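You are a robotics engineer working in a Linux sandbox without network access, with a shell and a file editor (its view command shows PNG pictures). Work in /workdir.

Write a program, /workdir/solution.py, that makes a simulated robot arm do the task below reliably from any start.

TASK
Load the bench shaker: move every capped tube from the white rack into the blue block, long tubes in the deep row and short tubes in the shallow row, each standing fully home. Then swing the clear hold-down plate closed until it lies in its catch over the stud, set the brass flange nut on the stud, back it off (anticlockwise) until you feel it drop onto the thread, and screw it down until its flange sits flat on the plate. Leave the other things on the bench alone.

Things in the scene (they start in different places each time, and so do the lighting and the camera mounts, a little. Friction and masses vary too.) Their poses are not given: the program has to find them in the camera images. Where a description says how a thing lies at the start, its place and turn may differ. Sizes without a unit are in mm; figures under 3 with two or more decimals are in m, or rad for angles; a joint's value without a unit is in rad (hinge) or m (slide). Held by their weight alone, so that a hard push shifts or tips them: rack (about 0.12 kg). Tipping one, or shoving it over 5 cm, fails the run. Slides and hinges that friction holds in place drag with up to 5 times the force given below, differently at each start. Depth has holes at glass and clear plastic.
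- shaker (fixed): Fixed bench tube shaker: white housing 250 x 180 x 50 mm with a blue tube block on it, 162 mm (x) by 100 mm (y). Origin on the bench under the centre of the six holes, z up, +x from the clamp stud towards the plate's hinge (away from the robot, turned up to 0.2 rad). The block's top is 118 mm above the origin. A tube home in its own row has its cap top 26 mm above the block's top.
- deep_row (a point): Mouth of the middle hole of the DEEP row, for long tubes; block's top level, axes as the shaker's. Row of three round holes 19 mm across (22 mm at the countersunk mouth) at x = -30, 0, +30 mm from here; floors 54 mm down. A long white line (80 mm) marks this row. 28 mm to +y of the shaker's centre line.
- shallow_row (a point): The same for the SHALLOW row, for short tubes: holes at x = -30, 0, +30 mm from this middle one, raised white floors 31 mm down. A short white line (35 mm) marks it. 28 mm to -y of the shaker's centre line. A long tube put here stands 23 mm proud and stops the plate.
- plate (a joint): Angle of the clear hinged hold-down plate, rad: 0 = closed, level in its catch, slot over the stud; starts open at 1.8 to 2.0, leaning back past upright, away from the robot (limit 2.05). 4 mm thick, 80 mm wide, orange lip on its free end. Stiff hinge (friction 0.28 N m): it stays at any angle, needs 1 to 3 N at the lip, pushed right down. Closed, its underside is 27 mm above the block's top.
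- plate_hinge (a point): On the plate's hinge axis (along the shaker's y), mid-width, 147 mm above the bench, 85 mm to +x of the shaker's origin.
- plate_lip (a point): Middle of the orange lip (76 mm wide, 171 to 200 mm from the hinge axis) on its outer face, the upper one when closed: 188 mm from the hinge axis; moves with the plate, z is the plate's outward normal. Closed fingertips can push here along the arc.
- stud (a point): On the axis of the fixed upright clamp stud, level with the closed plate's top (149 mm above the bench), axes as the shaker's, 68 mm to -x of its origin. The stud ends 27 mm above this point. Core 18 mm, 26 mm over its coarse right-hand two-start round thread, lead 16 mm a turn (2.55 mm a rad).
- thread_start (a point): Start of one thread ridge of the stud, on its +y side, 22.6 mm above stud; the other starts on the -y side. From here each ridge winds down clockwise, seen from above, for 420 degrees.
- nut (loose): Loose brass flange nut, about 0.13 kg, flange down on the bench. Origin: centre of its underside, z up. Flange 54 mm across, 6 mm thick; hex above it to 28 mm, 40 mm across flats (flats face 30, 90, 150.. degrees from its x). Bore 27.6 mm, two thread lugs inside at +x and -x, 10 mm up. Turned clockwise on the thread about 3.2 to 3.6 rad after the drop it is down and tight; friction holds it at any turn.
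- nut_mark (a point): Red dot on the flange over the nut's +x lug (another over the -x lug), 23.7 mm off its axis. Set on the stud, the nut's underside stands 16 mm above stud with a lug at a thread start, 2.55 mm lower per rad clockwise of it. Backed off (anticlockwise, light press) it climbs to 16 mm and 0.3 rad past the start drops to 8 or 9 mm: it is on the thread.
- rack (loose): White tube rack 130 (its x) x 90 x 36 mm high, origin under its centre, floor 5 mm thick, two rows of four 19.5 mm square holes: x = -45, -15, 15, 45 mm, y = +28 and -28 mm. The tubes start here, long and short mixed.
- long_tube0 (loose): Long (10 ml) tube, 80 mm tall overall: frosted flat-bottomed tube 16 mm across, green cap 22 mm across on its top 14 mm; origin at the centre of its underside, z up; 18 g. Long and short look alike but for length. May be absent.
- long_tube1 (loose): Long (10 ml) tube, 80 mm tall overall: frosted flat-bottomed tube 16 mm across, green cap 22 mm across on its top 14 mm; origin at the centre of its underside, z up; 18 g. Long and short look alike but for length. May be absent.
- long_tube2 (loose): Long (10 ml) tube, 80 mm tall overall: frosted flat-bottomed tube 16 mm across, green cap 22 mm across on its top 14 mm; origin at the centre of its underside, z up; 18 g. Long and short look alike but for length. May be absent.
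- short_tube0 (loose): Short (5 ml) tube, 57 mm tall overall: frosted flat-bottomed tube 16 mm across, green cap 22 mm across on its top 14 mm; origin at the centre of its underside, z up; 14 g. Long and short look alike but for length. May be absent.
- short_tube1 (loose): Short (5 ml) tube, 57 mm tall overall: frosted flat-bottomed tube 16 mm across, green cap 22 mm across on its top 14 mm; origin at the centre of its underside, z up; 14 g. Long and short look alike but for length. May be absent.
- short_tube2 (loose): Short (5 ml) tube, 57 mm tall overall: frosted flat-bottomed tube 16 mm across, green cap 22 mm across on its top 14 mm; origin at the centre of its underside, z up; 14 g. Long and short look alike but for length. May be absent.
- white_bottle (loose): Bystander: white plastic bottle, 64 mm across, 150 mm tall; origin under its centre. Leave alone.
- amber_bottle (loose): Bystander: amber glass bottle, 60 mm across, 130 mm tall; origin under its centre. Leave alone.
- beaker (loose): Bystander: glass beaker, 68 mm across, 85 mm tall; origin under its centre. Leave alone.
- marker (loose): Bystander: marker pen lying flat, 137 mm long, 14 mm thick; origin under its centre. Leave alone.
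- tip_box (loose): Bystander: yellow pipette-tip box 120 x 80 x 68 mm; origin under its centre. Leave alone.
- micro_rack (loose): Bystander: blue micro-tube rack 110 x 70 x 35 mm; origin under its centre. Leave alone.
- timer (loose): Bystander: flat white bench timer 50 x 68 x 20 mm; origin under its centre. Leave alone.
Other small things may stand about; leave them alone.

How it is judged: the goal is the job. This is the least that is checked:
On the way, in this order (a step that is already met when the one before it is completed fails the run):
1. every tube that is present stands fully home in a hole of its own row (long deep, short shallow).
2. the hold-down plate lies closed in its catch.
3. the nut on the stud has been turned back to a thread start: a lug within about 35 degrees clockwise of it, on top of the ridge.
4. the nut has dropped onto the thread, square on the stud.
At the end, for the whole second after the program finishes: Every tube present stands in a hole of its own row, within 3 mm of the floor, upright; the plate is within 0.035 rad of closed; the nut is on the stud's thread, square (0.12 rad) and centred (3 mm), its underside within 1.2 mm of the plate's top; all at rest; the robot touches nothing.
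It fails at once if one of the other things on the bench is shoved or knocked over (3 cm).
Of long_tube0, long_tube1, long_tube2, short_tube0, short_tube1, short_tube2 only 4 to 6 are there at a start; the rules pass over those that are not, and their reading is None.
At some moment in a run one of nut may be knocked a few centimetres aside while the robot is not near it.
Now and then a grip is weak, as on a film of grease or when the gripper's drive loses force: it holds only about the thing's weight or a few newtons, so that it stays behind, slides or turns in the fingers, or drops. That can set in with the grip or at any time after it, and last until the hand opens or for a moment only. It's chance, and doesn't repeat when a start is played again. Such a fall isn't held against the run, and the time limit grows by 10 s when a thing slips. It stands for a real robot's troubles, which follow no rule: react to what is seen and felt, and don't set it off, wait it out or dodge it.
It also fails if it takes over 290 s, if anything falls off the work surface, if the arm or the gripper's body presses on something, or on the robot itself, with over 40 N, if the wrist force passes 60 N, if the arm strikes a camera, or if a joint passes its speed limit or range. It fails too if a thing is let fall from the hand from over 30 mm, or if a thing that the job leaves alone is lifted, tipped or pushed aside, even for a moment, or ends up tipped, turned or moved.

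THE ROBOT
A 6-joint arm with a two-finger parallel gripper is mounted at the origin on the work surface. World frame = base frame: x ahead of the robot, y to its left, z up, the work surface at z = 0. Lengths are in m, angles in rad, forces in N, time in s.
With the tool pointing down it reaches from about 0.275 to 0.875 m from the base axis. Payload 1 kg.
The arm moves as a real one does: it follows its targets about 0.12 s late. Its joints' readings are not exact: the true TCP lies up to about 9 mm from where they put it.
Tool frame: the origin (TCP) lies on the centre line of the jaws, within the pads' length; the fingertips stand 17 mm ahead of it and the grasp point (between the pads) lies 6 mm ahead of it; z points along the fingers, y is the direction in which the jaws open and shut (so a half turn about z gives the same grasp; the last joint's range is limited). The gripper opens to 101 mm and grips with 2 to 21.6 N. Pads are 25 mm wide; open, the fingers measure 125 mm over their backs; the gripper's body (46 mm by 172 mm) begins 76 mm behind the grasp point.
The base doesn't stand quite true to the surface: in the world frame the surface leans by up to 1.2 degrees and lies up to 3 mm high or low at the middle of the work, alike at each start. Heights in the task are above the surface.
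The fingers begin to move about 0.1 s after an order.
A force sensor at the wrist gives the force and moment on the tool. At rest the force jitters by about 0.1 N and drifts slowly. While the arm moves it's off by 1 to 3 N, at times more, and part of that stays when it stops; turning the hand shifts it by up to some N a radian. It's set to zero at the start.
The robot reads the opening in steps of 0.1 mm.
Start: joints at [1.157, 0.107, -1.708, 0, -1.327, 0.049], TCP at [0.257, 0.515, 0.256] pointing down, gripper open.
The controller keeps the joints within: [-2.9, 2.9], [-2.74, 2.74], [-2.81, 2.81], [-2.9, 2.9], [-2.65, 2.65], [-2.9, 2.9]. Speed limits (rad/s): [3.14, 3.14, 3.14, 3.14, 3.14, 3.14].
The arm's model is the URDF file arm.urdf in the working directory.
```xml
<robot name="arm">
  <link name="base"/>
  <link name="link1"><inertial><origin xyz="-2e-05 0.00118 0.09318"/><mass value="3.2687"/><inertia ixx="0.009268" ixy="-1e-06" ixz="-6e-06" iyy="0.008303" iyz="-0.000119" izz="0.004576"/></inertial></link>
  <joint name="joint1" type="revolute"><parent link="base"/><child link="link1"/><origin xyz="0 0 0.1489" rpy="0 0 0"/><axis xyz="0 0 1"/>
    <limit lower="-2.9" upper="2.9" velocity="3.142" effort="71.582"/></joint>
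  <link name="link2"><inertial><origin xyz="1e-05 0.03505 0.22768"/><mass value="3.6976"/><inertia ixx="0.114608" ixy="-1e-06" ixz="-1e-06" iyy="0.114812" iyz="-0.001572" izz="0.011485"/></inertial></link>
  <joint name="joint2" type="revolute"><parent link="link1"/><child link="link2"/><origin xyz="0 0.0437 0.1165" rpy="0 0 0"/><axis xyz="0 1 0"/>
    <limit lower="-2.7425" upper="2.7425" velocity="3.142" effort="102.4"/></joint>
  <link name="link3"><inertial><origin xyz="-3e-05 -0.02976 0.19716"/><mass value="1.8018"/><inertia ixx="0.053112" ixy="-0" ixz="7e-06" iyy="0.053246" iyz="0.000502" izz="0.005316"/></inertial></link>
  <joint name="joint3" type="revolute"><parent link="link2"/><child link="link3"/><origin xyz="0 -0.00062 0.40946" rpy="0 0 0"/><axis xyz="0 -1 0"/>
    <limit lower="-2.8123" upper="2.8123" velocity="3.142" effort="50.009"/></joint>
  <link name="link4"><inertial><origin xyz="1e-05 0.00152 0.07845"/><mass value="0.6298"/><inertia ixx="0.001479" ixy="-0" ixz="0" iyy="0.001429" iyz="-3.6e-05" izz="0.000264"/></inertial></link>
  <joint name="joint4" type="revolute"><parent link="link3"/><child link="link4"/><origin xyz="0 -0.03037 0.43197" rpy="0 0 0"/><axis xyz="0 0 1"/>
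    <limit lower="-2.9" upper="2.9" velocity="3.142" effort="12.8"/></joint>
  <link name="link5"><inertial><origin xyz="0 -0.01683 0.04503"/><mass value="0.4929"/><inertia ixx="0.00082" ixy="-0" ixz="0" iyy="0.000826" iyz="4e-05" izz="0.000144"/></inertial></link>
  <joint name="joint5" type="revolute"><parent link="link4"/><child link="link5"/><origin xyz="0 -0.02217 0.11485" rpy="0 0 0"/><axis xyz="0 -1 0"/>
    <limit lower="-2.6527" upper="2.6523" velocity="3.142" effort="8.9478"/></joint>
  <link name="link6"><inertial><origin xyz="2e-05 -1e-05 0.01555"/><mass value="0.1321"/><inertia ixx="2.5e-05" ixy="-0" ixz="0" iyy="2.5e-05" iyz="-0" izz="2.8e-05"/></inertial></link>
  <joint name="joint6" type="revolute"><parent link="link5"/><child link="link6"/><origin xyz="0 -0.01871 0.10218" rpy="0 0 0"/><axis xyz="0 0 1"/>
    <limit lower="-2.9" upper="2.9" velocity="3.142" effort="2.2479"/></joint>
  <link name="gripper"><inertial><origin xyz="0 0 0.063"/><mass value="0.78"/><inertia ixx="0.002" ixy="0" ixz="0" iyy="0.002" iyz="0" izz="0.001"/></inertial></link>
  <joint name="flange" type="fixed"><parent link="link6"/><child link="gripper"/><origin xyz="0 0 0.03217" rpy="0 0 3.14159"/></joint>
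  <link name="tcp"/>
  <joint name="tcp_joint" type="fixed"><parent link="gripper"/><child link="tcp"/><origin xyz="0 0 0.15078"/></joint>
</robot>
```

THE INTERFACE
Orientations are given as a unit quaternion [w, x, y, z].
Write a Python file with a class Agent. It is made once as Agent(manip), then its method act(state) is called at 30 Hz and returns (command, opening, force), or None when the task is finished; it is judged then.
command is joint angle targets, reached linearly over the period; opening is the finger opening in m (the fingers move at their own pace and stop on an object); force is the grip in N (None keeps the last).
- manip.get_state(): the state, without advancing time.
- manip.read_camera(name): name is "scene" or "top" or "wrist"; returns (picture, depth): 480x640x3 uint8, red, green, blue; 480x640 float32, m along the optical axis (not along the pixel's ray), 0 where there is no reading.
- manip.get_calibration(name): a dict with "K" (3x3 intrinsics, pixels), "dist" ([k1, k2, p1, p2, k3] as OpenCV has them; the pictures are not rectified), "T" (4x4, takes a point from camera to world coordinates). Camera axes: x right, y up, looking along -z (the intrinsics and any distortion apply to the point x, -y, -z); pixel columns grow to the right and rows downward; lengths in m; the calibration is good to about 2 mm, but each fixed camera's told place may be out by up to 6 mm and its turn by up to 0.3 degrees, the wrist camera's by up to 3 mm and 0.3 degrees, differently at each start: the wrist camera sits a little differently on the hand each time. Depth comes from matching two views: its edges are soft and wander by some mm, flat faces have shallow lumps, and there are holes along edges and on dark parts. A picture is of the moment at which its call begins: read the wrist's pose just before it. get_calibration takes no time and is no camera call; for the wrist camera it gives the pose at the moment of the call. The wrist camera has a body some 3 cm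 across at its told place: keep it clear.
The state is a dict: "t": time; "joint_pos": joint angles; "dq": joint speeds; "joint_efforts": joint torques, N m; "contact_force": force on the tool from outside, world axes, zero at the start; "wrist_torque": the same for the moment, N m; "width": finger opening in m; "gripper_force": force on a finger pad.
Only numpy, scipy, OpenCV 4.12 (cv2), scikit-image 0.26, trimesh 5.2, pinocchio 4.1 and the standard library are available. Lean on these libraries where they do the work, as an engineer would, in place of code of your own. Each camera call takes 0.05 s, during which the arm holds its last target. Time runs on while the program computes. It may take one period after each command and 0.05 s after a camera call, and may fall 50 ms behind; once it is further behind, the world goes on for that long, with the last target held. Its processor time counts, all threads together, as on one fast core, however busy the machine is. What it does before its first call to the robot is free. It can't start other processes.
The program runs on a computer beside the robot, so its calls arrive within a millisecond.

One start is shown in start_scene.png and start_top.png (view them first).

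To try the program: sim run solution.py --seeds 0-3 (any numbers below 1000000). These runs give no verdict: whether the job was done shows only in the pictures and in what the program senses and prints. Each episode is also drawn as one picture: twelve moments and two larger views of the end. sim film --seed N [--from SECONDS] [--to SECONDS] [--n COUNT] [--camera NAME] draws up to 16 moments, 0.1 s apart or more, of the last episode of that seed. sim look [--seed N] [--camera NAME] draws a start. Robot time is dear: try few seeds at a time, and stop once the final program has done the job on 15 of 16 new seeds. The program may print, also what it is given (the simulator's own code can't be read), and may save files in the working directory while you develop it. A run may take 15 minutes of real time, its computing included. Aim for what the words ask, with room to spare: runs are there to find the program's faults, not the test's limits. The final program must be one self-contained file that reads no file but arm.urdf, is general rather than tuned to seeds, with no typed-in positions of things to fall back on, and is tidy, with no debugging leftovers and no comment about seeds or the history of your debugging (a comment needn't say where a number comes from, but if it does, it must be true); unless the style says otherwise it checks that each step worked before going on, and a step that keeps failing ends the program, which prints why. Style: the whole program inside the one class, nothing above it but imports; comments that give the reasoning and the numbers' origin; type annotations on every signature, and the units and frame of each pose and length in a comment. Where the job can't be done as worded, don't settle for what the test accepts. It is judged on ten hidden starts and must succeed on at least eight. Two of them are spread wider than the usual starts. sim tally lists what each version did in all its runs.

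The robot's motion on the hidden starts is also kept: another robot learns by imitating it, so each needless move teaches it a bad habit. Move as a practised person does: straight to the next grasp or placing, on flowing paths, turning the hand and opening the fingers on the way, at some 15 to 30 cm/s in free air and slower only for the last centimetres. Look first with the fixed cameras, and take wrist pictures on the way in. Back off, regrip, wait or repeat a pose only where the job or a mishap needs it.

View /workdir/start_scene.png

View /workdir/start_top.png

```bash
cd /workdir; ls -la; sim --help; sim run --help; sim film --help; sim look --help; nproc; python3 --version; cat arm.urdf | head -5
```

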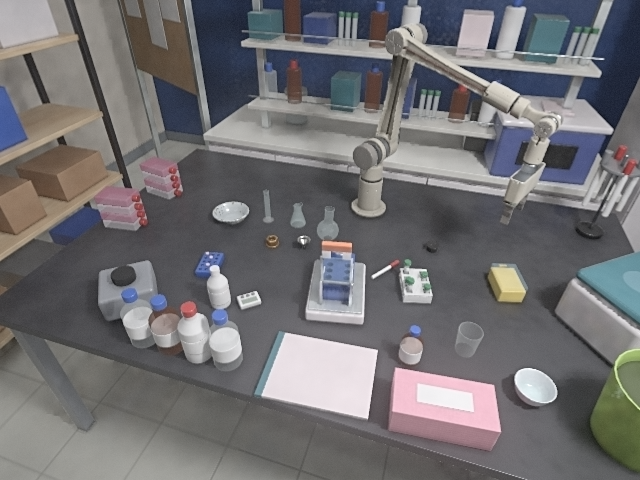

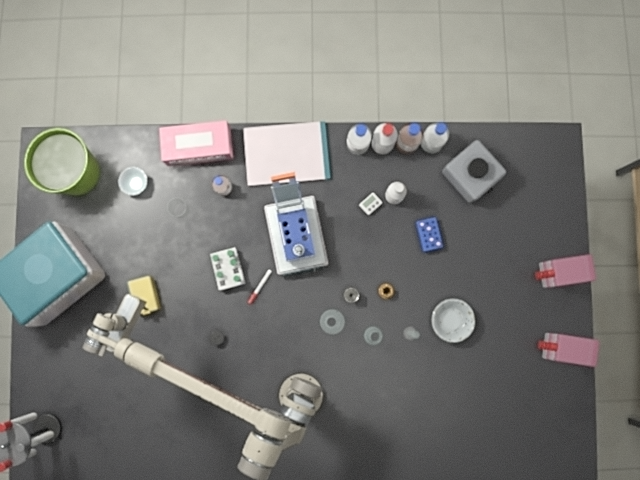

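```text
total 844
drwxr-xr-x  3 agent agent   4096 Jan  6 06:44 .
drwxr-xr-x 23 root  root    4096 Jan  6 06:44 ..
-rw-r--r--  1 agent agent   3043 Jan  1  1970 arm.urdf
drwxr-xr-x  2 agent agent   4096 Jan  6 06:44 pics
-rw-r--r--  1 agent agent 434352 Jan  1  1970 start_scene.png
-rw-r--r--  1 agent agent 405594 Jan  1  1970 start_top.png
usage: sim [-h] {run,look,film,tally} ...

positional arguments:
  {run,look,film,tally}

options:
  -h, --help            show this help message and exit
usage: sim run [-h] [--seeds SEEDS] [--film] program

positional arguments:
  program

options:
  -h, --help     show this help message and exit
  --seeds SEEDS
  --film
usage: sim film [-h] [--seed SEED] [--from START] [--to STOP] [--n N]
                [--camera CAMERA]

options:
  -h, --help       show this help message and exit
  --seed SEED
  --from START
  --to STOP
  --n N
  --camera CAMERA
usage: sim look [-h] [--seed SEED] [--camera CAMERA]

options:
  -h, --help       show this help message and exit
  --seed SEED
  --camera CAMERA
4
Python 3.13.15
<robot name="arm">
  <link name="base"/>
  <link name="link1"><inertial><origin xyz="-2e-05 0.00118 0.09318"/><mass value="3.2687"/><inertia ixx="0.009268" ixy="-1e-06" ixz="-6e-06" iyy="0.008303" iyz="-0.000119" izz="0.004576"/></inertial></link>
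  <joint name="joint1" type="revolute"><parent link="base"/><child link="link1"/><origin xyz="0 0 0.1489" rpy="0 0 0"/><axis xyz="0 0 1"/>
    <limit lower="-2.9" upper="2.9" velocity="3.142" effort="71.582"/></joint>
```

```bash
cd /workdir; mkdir -p dev data; cat > dev/cap.py <<'E'
import numpy as np, pickle, time, os
class Agent:
    def __init__(s, m):
        s.m=m
        d={'state':m.get_state()}
        for n in ('top','scene','wrist'):
            d[n]=[m.read_camera(n) for _ in range(2)]; d[n+'_cal']=m.get_calibration(n)
        k=len([f for f in os.listdir('/workdir/data') if f.startswith('cap')])
        nm='/workdir/data/cap_%d.pkl'%(time.time_ns()//1000)
        pickle.dump(d,open(nm,'wb'))
        np.set_printoptions(precision=4,suppress=True)
        print(nm); print(d['state'])
        for n in ('top','scene','wrist'): print(n,d[n+'_cal'])
    def act(s,st): return None
E
time sim run dev/cap.py --seeds 0-0; ls pics data; sim tally
```

```text
seed 0: ran (1.6 s)
  peaks (forces smoothed over 0.04 s; joint_speed as a share of its limit): {'wrist_N': 0.33, 'joint_speed': 0.0}
  printed:
    /workdir/data/cap_1799217916894889.pkl
    {'t': 0.0, 'joint_pos': array([ 1.1567,  0.1163, -1.7075,  0.0024, -1.3275,  0.049 ]), 'dq': array([ 0.0026,  0.001 , -0.0067,  0.0026, -0.0051, -0.0002]), 'joint_efforts': array([  0.3015, -16.5421,  14.2482,  -0.5314,  -0.0679,   0.0011]), 'contact_force': array([0., 0., 0.]), 'wrist_torque': array([-0.0001, -0.0008,  0.0005]), 'gripper_force': 0.0, 'width': 0.10069700000000001}
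    top {'K': array([[634.6088,   0.    , 317.583 ],
           [  0.    , 634.6088, 236.4905],
           [  0.    ,   0.    ,   1.    ]]), 'dist': array([-0.1073,  0.    ,  0.    ,  0.    ,  0.    ]), 'T': array([[-0.0073,  0.9905, -0.1372,  0.2522],
           [-1.    , -0.0071,  0.0021, -0.0523],
           [ 0.0011,  0.1372,  0.9905,  2.2152],
           [ 0.    ,  0.    ,  0.    ,  1.    ]])}
    scene {'K': array([[403.5098,   0.    , 322.3647],
           [  0.    , 403.5098, 239.7579],
           [  0.    ,   0.    ,   1.    ]]), 'dist': array([-0.0025,  0.    ,  0.    ,  0.    ,  0.    ]), 'T': array([[-0.2774, -0.6093,  0.7428,  1.4466],
           [ 0.9607, -0.1771,  0.2136,  0.2262],
           [ 0.0014,  0.7729,  0.6345,  0.9854],
           [ 0.    ,  0.    ,  0.    ,  1.    ]])}
    wrist {'K': array([[523.2884,   0.    , 315.3378],
           [  0.    , 523.2884, 236.6729],
           [  0.    ,   0.    ,   1.    ]]), 'dist': array([-0.1017,  0.    ,  0.    ,  0.    ,  0.    ]), 'T': array([[ 0.8937,  0.4321,  0.1208,  0.2731],
           [-0.4487,  0.8621,  0.2354,  0.5835],
           [-0.0024, -0.2646,  0.9644,  0.38  ],
           [ 0.    ,  0.    ,  0.    ,  1.    ]])}
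1 run
data:
cap_1799217916894889.pkl

pics:
version 1, dev/cap.py: 1 runs, on seeds 0; peak wrist force 0 N, highest fall 0 mm, largest shift of a thing to be left alone 0 mm
The program as it stands hasn't run.

real	0m14.583s
user	0m0.068s
sys	0m0.005s
```

```bash
cd /workdir; time sim run dev/cap.py --seeds 1-7 | grep -E "seed|pkl"; ls pics data
cat > dev/v1.py <<'E'
import pickle,glob,cv2,numpy as np
fs=sorted(glob.glob('data/cap_*.pkl'))
tiles=[];t2=[]
for f in fs:
    d=pickle.load(open(f,'rb'))
    tiles.append(d['top'][0][0]); t2.append(d['scene'][0][0])
    print(d['top_cal']['T'][:3,3],d['scene_cal']['T'][:3,3],d['wrist_cal']['T'][:3,3],d['wrist_cal']['K'][0,0])
for nm,t in(('top',tiles),('scene',t2)):
    cv2.imwrite('pics/%s_all.png'%nm,np.vstack([np.hstack(t[i:i+3]) for i in (0,3)]+[np.hstack(t[6:8]+[t[0]*0])])[...,::-1])
E
python3 dev/v1.py
```

```text
seed 1: ran (1.6 s)
    /workdir/data/cap_1799217945581358.pkl
seed 2: ran (1.6 s)
    /workdir/data/cap_1799217944532809.pkl
seed 3: ran (1.6 s)
    /workdir/data/cap_1799217945420258.pkl
seed 4: ran (1.6 s)
    /workdir/data/cap_1799217944507590.pkl
seed 5: ran (1.6 s)
    /workdir/data/cap_1799217962702163.pkl
seed 6: ran (1.6 s)
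    /workdir/data/cap_1799217961090136.pkl
seed 7: ran (1.6 s)
    /workdir/data/cap_1799217961770288.pkl
data:
cap_1799217916894889.pkl
cap_1799217944507590.pkl
cap_1799217944532809.pkl
cap_1799217945420258.pkl
cap_1799217945581358.pkl
cap_1799217961090136.pkl
cap_1799217961770288.pkl
cap_1799217962702163.pkl

pics:
[ 0.25223214 -0.05228084  2.21521143] [1.44661824 0.22615732 0.98542679] [0.2731348  0.58346906 0.37995067] 523.2884188538382
[ 0.23534165 -0.0547864   2.23936002] [1.46296062 0.24194294 0.9723893 ] [0.27313517 0.58346682 0.37994699] 523.2884188538382
[ 0.24567873 -0.02472615  2.24143763] [1.46618143 0.2322999  0.97154214] [0.27313747 0.5834729  0.37994235] 523.2884188538382
[ 0.25868965 -0.04152334  2.24260117] [1.46538214 0.21686046 0.97281851] [0.27313554 0.58347027 0.37994852] 523.2884188538382
[ 0.23434731 -0.04168697  2.2359392 ] [1.4501067  0.20470443 0.94713104] [0.2731355  0.58346854 0.3799471 ] 523.2884188538382
[ 0.27157936 -0.05584799  2.23009828] [1.44841562 0.22035116 0.9780052 ] [0.2731354  0.58346875 0.37994775] 523.2884188538382
[ 0.23143381 -0.05113038  2.21990962] [1.44157568 0.20893624 0.94631077] [0.27313541 0.58346585 0.37994503] 523.2884188538382
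[ 0.24446111 -0.0298529   2.22717075] [1.45320484 0.21393813 0.97143004] [0.27313704 0.58347339 0.3799447 ] 523.2884188538382

real	0m36.879s
user	0m0.058s
sys	0m0.013s
```

View /workdir/pics/top_all.png

View /workdir/pics/scene_all.png

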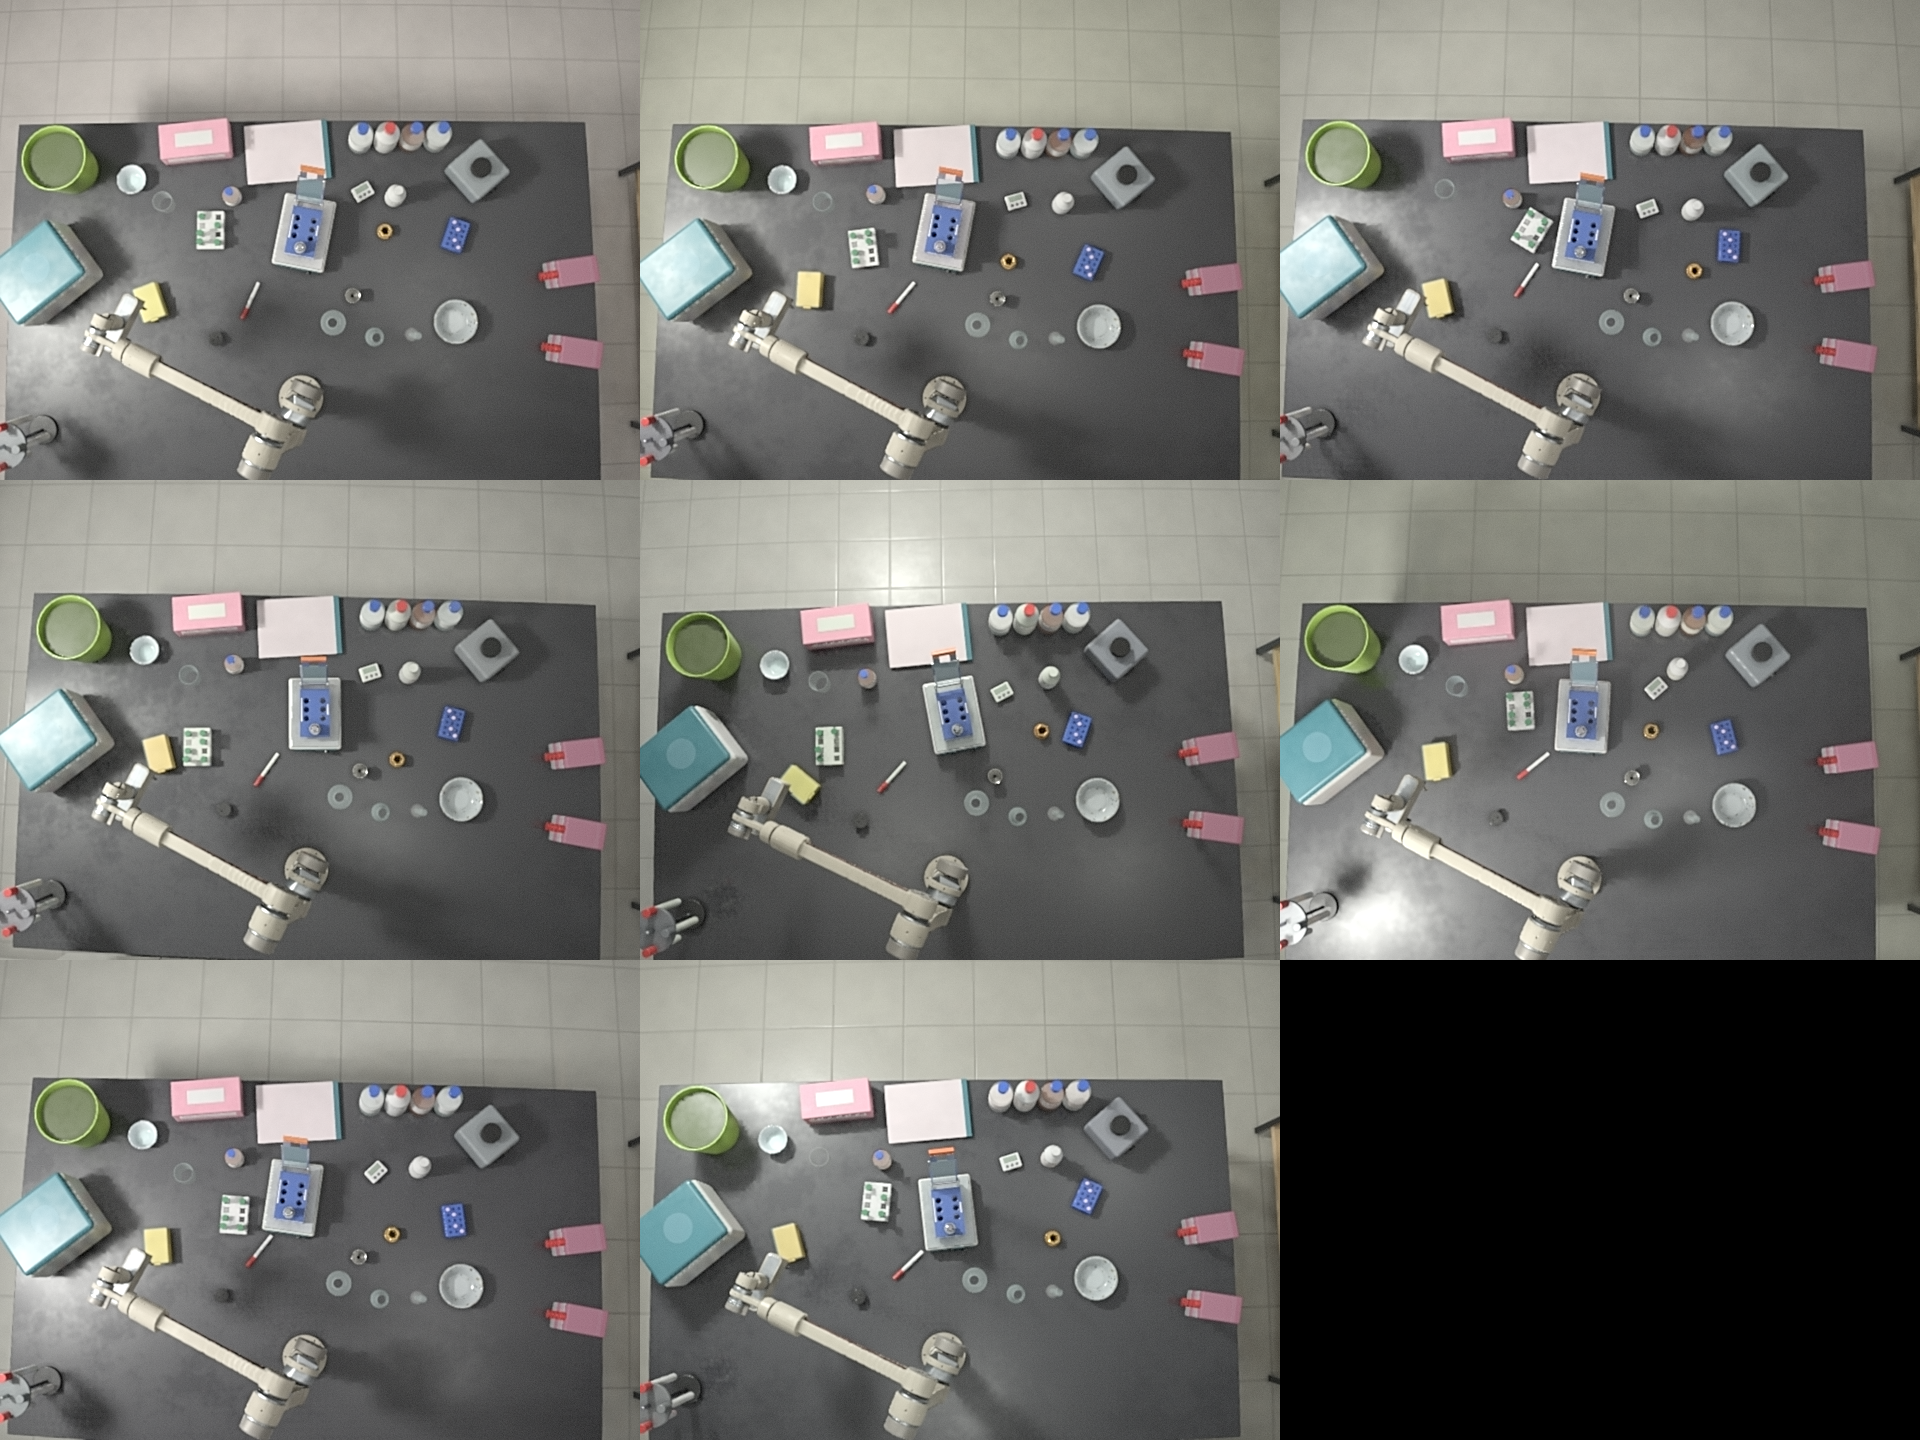

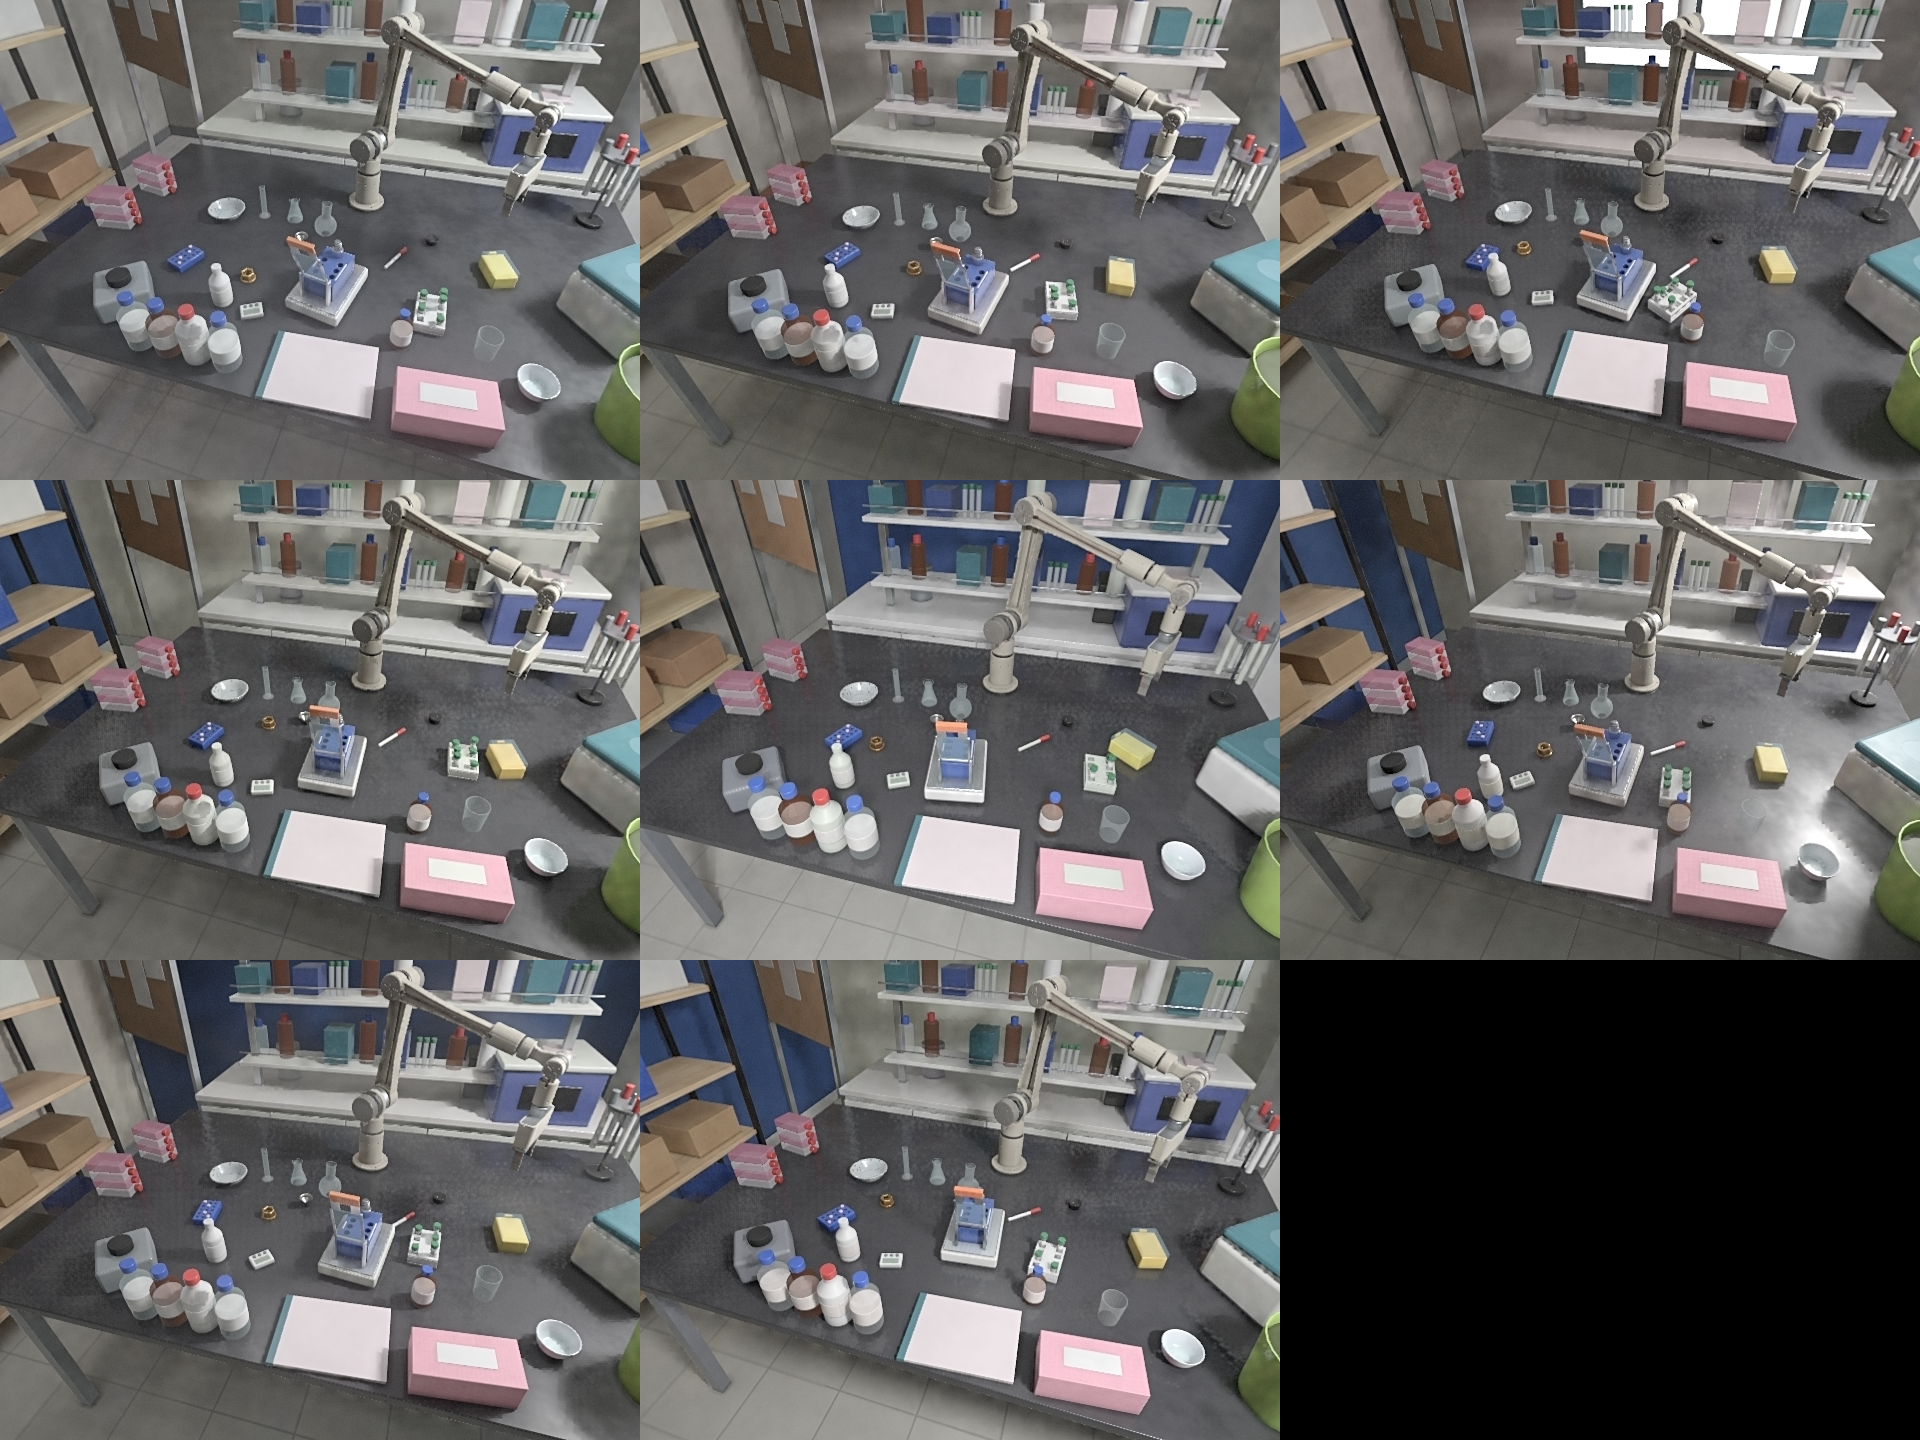

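```bash
cd /workdir; cat > dev/v2.py <<'E'
import pickle,glob,cv2,numpy as np
fs=sorted(glob.glob('data/cap_*.pkl'))
def cloud(dep,cal):
    v,u=np.mgrid[:480,:640]
    n=cv2.undistortPoints(np.stack([u,v],-1).reshape(-1,1,2).astype(np.float32),cal['K'],cal['dist']).reshape(480,640,2)
    P=np.stack([n[...,0]*dep,-n[...,1]*dep,-dep],-1)
    return P@cal['T'][:3,:3].T+cal['T'][:3,3]
d=pickle.load(open(fs[2],'rb'))
rows=[]
for n,(a,b,c,e) in (('top',(160,320,200,440)),('scene',(200,360,220,460)),('wrist',(0,480,0,640))):
    im,dep=d[n][0]; P=cloud(dep,d[n+'_cal'])
    z=cv2.applyColorMap(np.clip((P[...,2]+.02)/.22*255,0,255).astype(np.uint8),cv2.COLORMAP_TURBO); z[dep==0]=0
    rows.append(np.hstack([cv2.resize(x[a:b,c:e],(900,600),interpolation=cv2.INTER_CUBIC) for x in (im[...,::-1],z)]))
    print(n,np.std((d[n][0][1]-d[n][1][1])[(dep>0)&(d[n][1][1]>0)]))
cv2.imwrite('pics/z.png',np.vstack(rows))
import pinocchio as pin
m=pin.buildModelFromUrdf('arm.urdf');da=m.createData()
for f in fs[:3]:
    d=pickle.load(open(f,'rb'))
    pin.framesForwardKinematics(m,da,d['state']['joint_pos']);T=da.oMf[m.getFrameId('tcp')].homogeneous
    np.set_printoptions(precision=4,suppress=True);print(d['state']['joint_pos']);print(T);print(np.linalg.inv(T)@d['wrist_cal']['T'])
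E
python3 dev/v2.py
```

View /workdir/pics/z.png

```text
top 0.013673425
scene 0.009594427
wrist 0.0016965708
[ 1.1567  0.1163 -1.7075  0.0024 -1.3275  0.049 ]
[[ 0.4472  0.8944 -0.006   0.2562]
 [ 0.8944 -0.4472 -0.008   0.5145]
 [-0.0098 -0.0018 -1.      0.25  ]
 [ 0.      0.      0.      1.    ]]
[[-0.0016  0.9669  0.2552  0.068 ]
 [ 1.      0.0014  0.001  -0.0159]
 [ 0.0006  0.2552 -0.9669 -0.1306]
 [ 0.      0.      0.      1.    ]]
[ 1.1567  0.1163 -1.7075  0.0024 -1.3275  0.049 ]
[[ 0.4472  0.8944 -0.006   0.2562]
 [ 0.8944 -0.4472 -0.008   0.5145]
 [-0.0098 -0.0018 -1.      0.25  ]
 [ 0.      0.      0.      1.    ]]
[[-0.0016  0.9669  0.2551  0.068 ]
 [ 1.      0.0014  0.001  -0.0159]
 [ 0.0006  0.2551 -0.9669 -0.1306]
 [ 0.      0.      0.      1.    ]]
[ 1.1567  0.1163 -1.7075  0.0024 -1.3275  0.049 ]
[[ 0.4472  0.8944 -0.006   0.2562]
 [ 0.8944 -0.4472 -0.008   0.5145]
 [-0.0098 -0.0018 -1.      0.25  ]
 [ 0.      0.      0.      1.    ]]
[[-0.0016  0.9669  0.2551  0.068 ]
 [ 1.      0.0014  0.001  -0.0159]
 [ 0.0006  0.2551 -0.9669 -0.1306]
 [ 0.      0.      0.      1.    ]]
```

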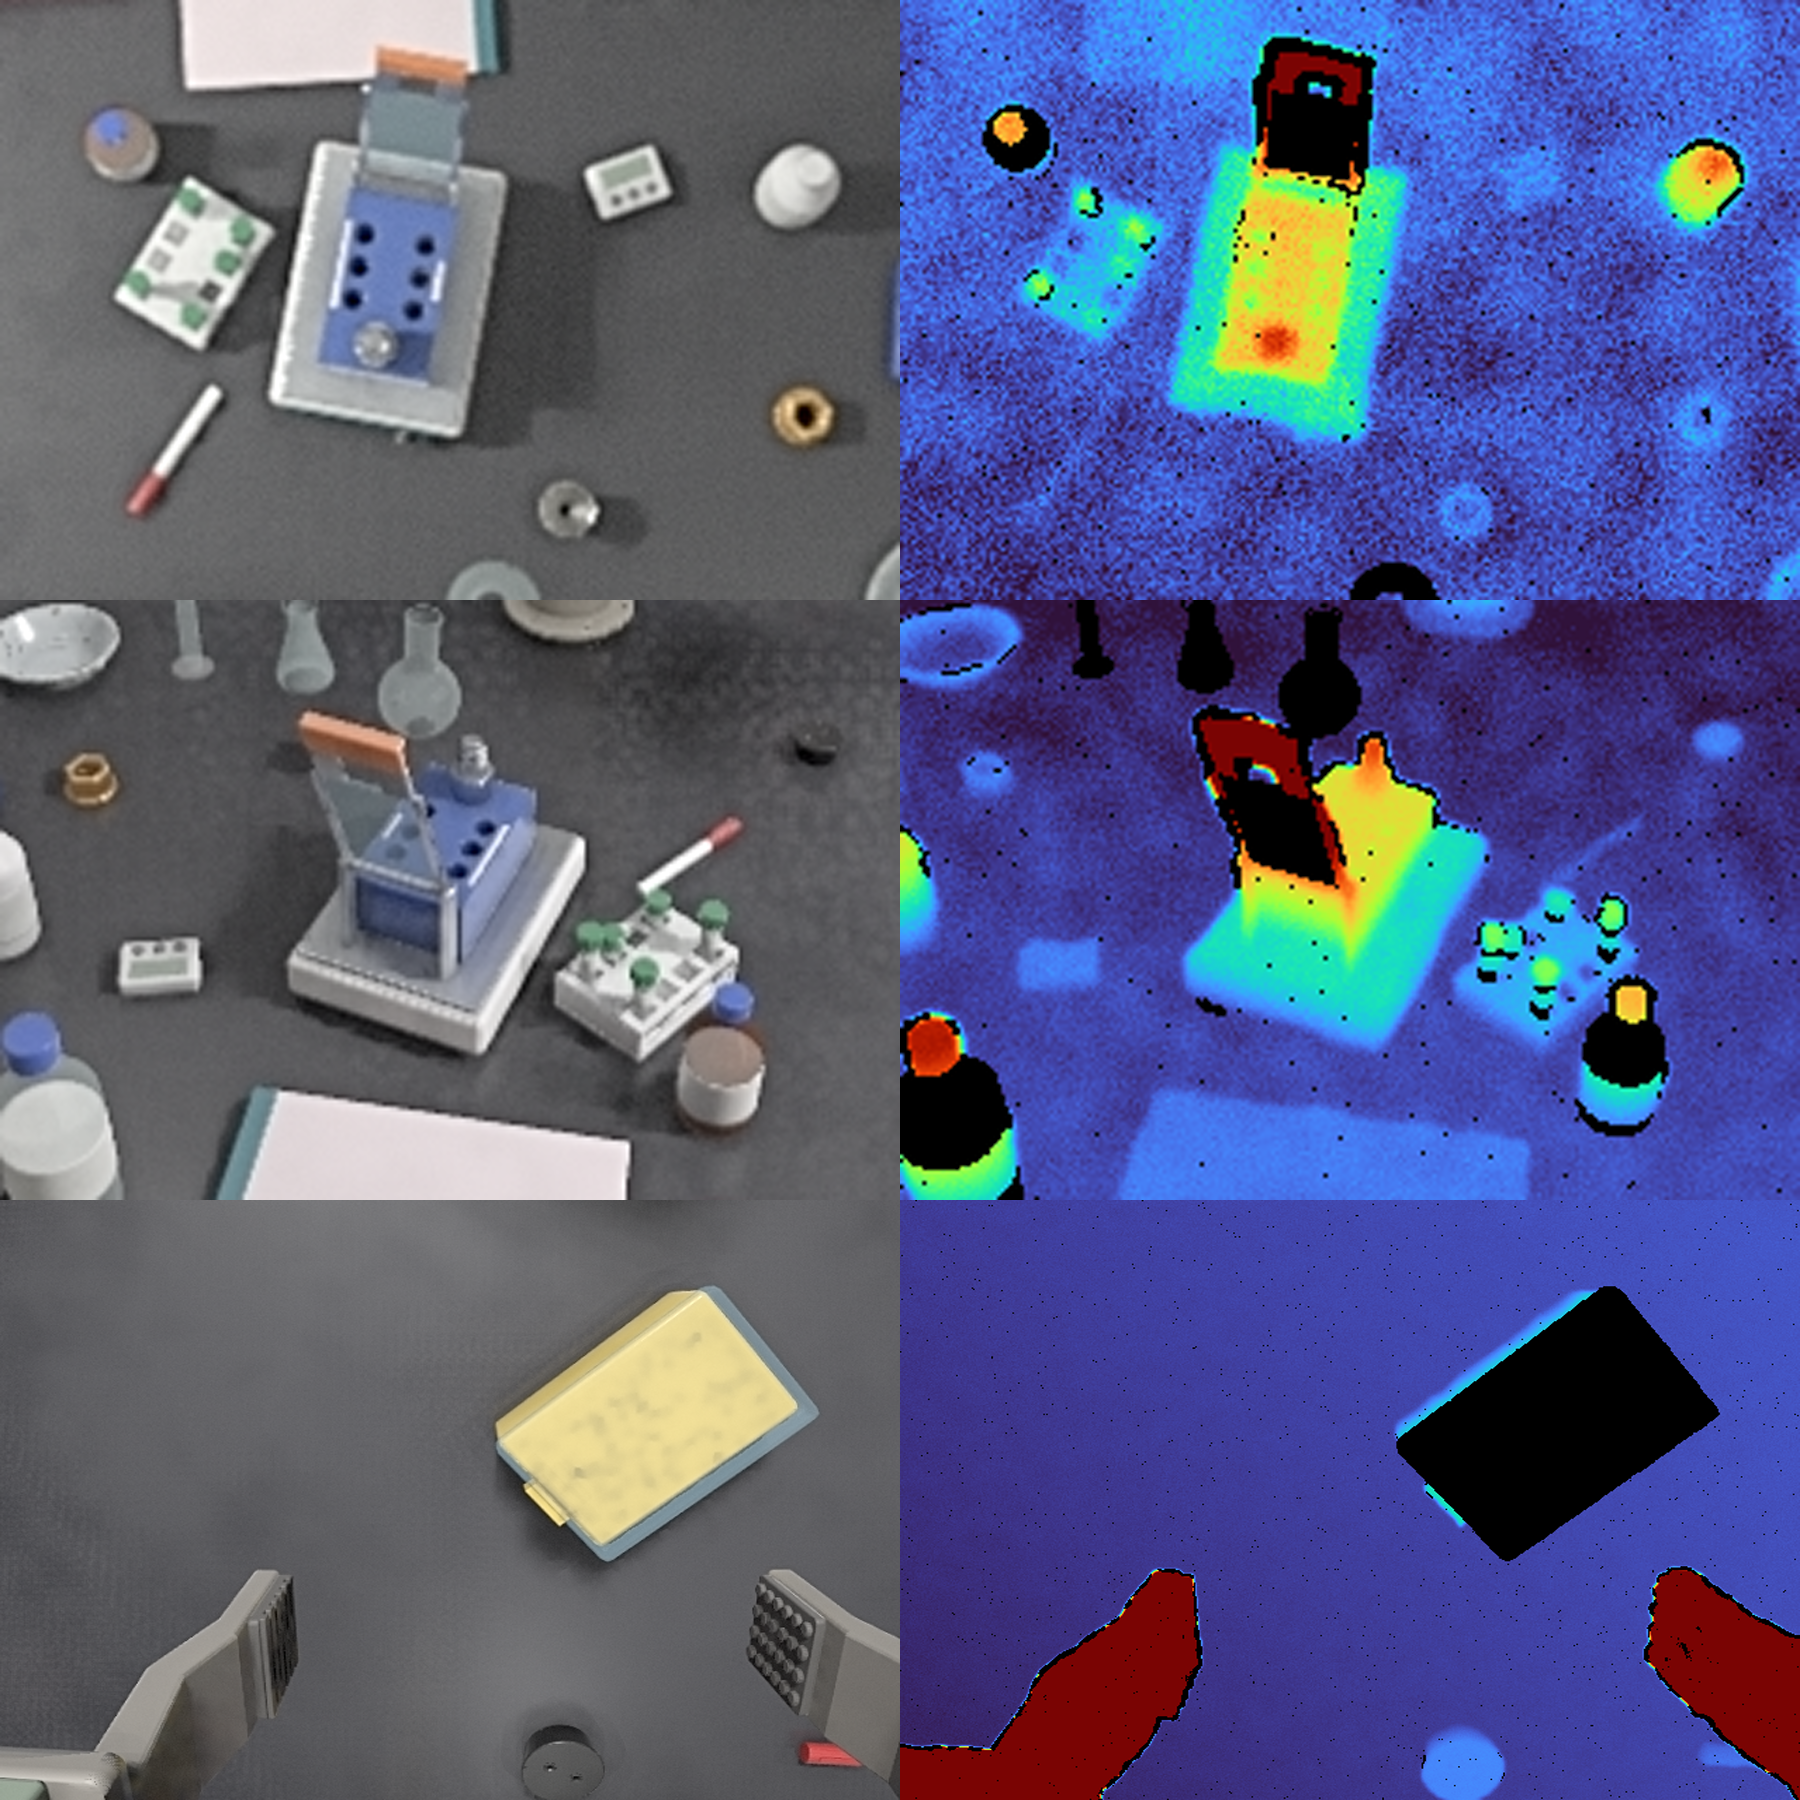

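```bash
cd /workdir; cat > dev/util.py <<'E'
import pickle,glob,cv2,numpy as np
np.set_printoptions(precision=4,suppress=True,linewidth=170)
def rays(cal):
    v,u=np.mgrid[:480,:640]
    n=cv2.undistortPoints(np.stack([u,v],-1).reshape(-1,1,2).astype(np.float32),cal['K'],cal['dist']).reshape(480,640,2)
    return np.stack([n[...,0],-n[...,1],-np.ones((480,640))],-1)
def cloud(dep,cal):
    return (rays(cal)*dep[...,None])@cal['T'][:3,:3].T+cal['T'][:3,3]
def onplane(cal,z):
    r=rays(cal)@cal['T'][:3,:3].T; o=cal['T'][:3,3]
    return o+r*((z-o[2])/r[...,2])[...,None]
def grid(t,n):
    t=list(t)+[t[0]*0]*(-len(t)%n)
    return np.vstack([np.hstack(t[i:i+n]) for i in range(0,len(t),n)])
E
cat > dev/v3.py <<'E'
from util import *
for f in sorted(glob.glob('data/cap_*.pkl')):
    d=pickle.load(open(f,'rb')); im,dep=d['top'][0]; cal=d['top_cal']
    P=cloud(dep,cal); hsv=cv2.cvtColor(im,cv2.COLOR_RGB2HSV)
    W=(np.hypot(P[...,0],P[...,1])<.9)&(P[...,0]>.15)&(dep>0)
    m=W&(abs(P[...,2])<.03)&(hsv[...,2]<130)
    A=np.c_[P[m][:,:2],np.ones(m.sum())]; print(f,np.linalg.lstsq(A,P[m][:,2],rcond=None)[0])
    for nm,lo,hi,z,mn in(('blue',(105,90,60),(125,255,255),.118,100),('green',(55,70,50),(85,255,255),.07,8),('brass',(10,90,60),(25,255,255),.02,20),('orange',(3,100,100),(14,255,255),.33,20)):
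        n,l,st,c=cv2.connectedComponentsWithStats(cv2.inRange(hsv,lo,hi)); Q=onplane(cal,z)
        for i in range(1,n):
            k=l==i
            if st[i,4]>=mn and W[k].mean()>.3: print('  ',nm,st[i,4],Q[k].mean(0),'%.3f'%np.median(P[k&W][:,2]),np.median(hsv[k],0))
E
python3 dev/v3.py
```

```text
data/cap_1799217916894889.pkl [ 0.0171  0.0013 -0.0087]
   blue 863 [ 0.5677 -0.0097  0.118 ] 0.116 [112. 105. 182.]
   blue 632 [ 0.5459 -0.5176  0.118 ] 0.023 [112. 111. 159.]
   brass 119 [ 0.7967 -0.0386  0.02  ] 0.318 [ 11. 122. 209.]
   brass 87 [ 0.5701 -0.2958  0.02  ] 0.011 [ 19. 101. 158.]
   orange 101 [ 0.7199 -0.0407  0.33  ] 0.319 [ 11. 126. 209.]
data/cap_1799217944507590.pkl [ 0.0118 -0.0013 -0.0087]
   blue 810 [0.5719 0.0108 0.118 ] 0.117 [112. 104. 182.]
   blue 590 [ 0.4597 -0.4797  0.118 ] 0.022 [112. 111. 157.]
   brass 123 [ 0.4708 -0.2185  0.02  ] 0.016 [ 19. 100. 139.]
   brass 118 [0.364  0.4395 0.02  ] 0.020 [ 23.  106.5 112. ]
   orange 93 [ 0.7159 -0.015   0.33  ] 0.311 [  9. 123. 204.]
data/cap_1799217944532809.pkl [ 0.023  -0.0002 -0.0117]
   blue 918 [ 0.5589 -0.009   0.118 ] 0.116 [112. 107. 180.]
   blue 598 [ 0.5255 -0.5017  0.118 ] 0.025 [113. 111. 153.]
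   brass 107 [ 0.7774 -0.0356  0.02  ] 0.319 [ 11. 117. 206.]
   brass 124 [ 0.4448 -0.4007  0.02  ] 0.016 [ 18. 101. 159.]
   brass 85 [0.3482 0.4593 0.02  ] 0.017 [ 24. 106. 108.]
   orange 96 [ 0.7036 -0.0327  0.33  ] 0.319 [ 11. 119. 206.]
data/cap_1799217945420258.pkl [ 0.019  -0.0037 -0.009 ]
   blue 908 [ 0.542  -0.0232  0.118 ] 0.111 [112. 105. 179.]
   blue 590 [ 0.5084 -0.4865  0.118 ] 0.030 [112. 108. 144.]
   brass 116 [0.3965 0.4827 0.02  ] 0.013 [ 23. 106. 138.]
   brass 85 [ 0.3878 -0.3188  0.02  ] 0.012 [ 19. 103. 135.]
   orange 118 [ 0.6762 -0.0188  0.33  ] 0.316 [ 10. 110. 211.]
data/cap_1799217945581358.pkl [ 0.0179  0.0046 -0.0136]
   blue 776 [ 0.5549 -0.0245  0.118 ] 0.107 [112. 101. 154.]
   blue 646 [ 0.4857 -0.4389  0.118 ] 0.020 [112. 117. 163.]
   brass 23 [0.7801 0.0191 0.02  ] 0.316 [ 10. 118. 131.]
   brass 92 [ 0.4877 -0.3291  0.02  ] 0.008 [ 17.  107.  126.5]
data/cap_1799217961090136.pkl [ 0.0177 -0.0053 -0.0038]
   blue 423 [ 0.5825 -0.0097  0.118 ] 0.123 [112.  98. 165.]
   blue 531 [ 0.4843 -0.4876  0.118 ] 0.036 [113. 105. 150.]
   brass 110 [ 0.7913 -0.0115  0.02  ] 0.314 [ 11.  115.  221.5]
   brass 45 [ 0.5088 -0.2504  0.02  ] 0.018 [ 19. 105. 130.]
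   brass 121 [0.4    0.4555 0.02  ] 0.027 [ 25. 107. 104.]
   orange 95 [ 0.7187 -0.0178  0.33  ] 0.315 [ 11. 116. 223.]
data/cap_1799217961770288.pkl [ 0.0231 -0.0011 -0.0172]
   blue 952 [0.5474 0.0524 0.118 ] 0.109 [112. 108. 182.]
   blue 705 [ 0.4749 -0.4902  0.118 ] 0.009 [113. 118. 164.]
   brass 79 [0.7591 0.0532 0.02  ] 0.316 [ 10. 112. 217.]
   brass 22 [ 0.433  -0.3181  0.02  ] 0.002 [ 19.  102.   83.5]
   brass 107 [0.3703 0.48   0.02  ] 0.015 [ 25. 110. 111.]
   brass 74 [ 0.429  -0.2906  0.02  ] 0.008 [ 19.  102.5 164.5]
   orange 75 [0.6842 0.0395 0.33  ] 0.317 [ 10. 113. 217.]
data/cap_1799217962702163.pkl [ 0.0172  0.0009 -0.019 ]
   blue 626 [ 0.5248 -0.4899  0.118 ] 0.013 [112. 109. 175.]
   blue 888 [ 0.4872 -0.0205  0.118 ] 0.101 [111. 104. 182.]
   brass 80 [ 0.7131 -0.0013  0.02  ] 0.309 [ 10. 103. 255.]
   brass 97 [0.396  0.4971 0.02  ] -0.002 [ 24. 100. 114.]
   brass 117 [ 0.3886 -0.3826  0.02  ] -0.001 [ 20. 100. 148.]
   orange 104 [ 0.6414 -0.0041  0.33  ] 0.305 [  9.5 111.5 211. ]
```

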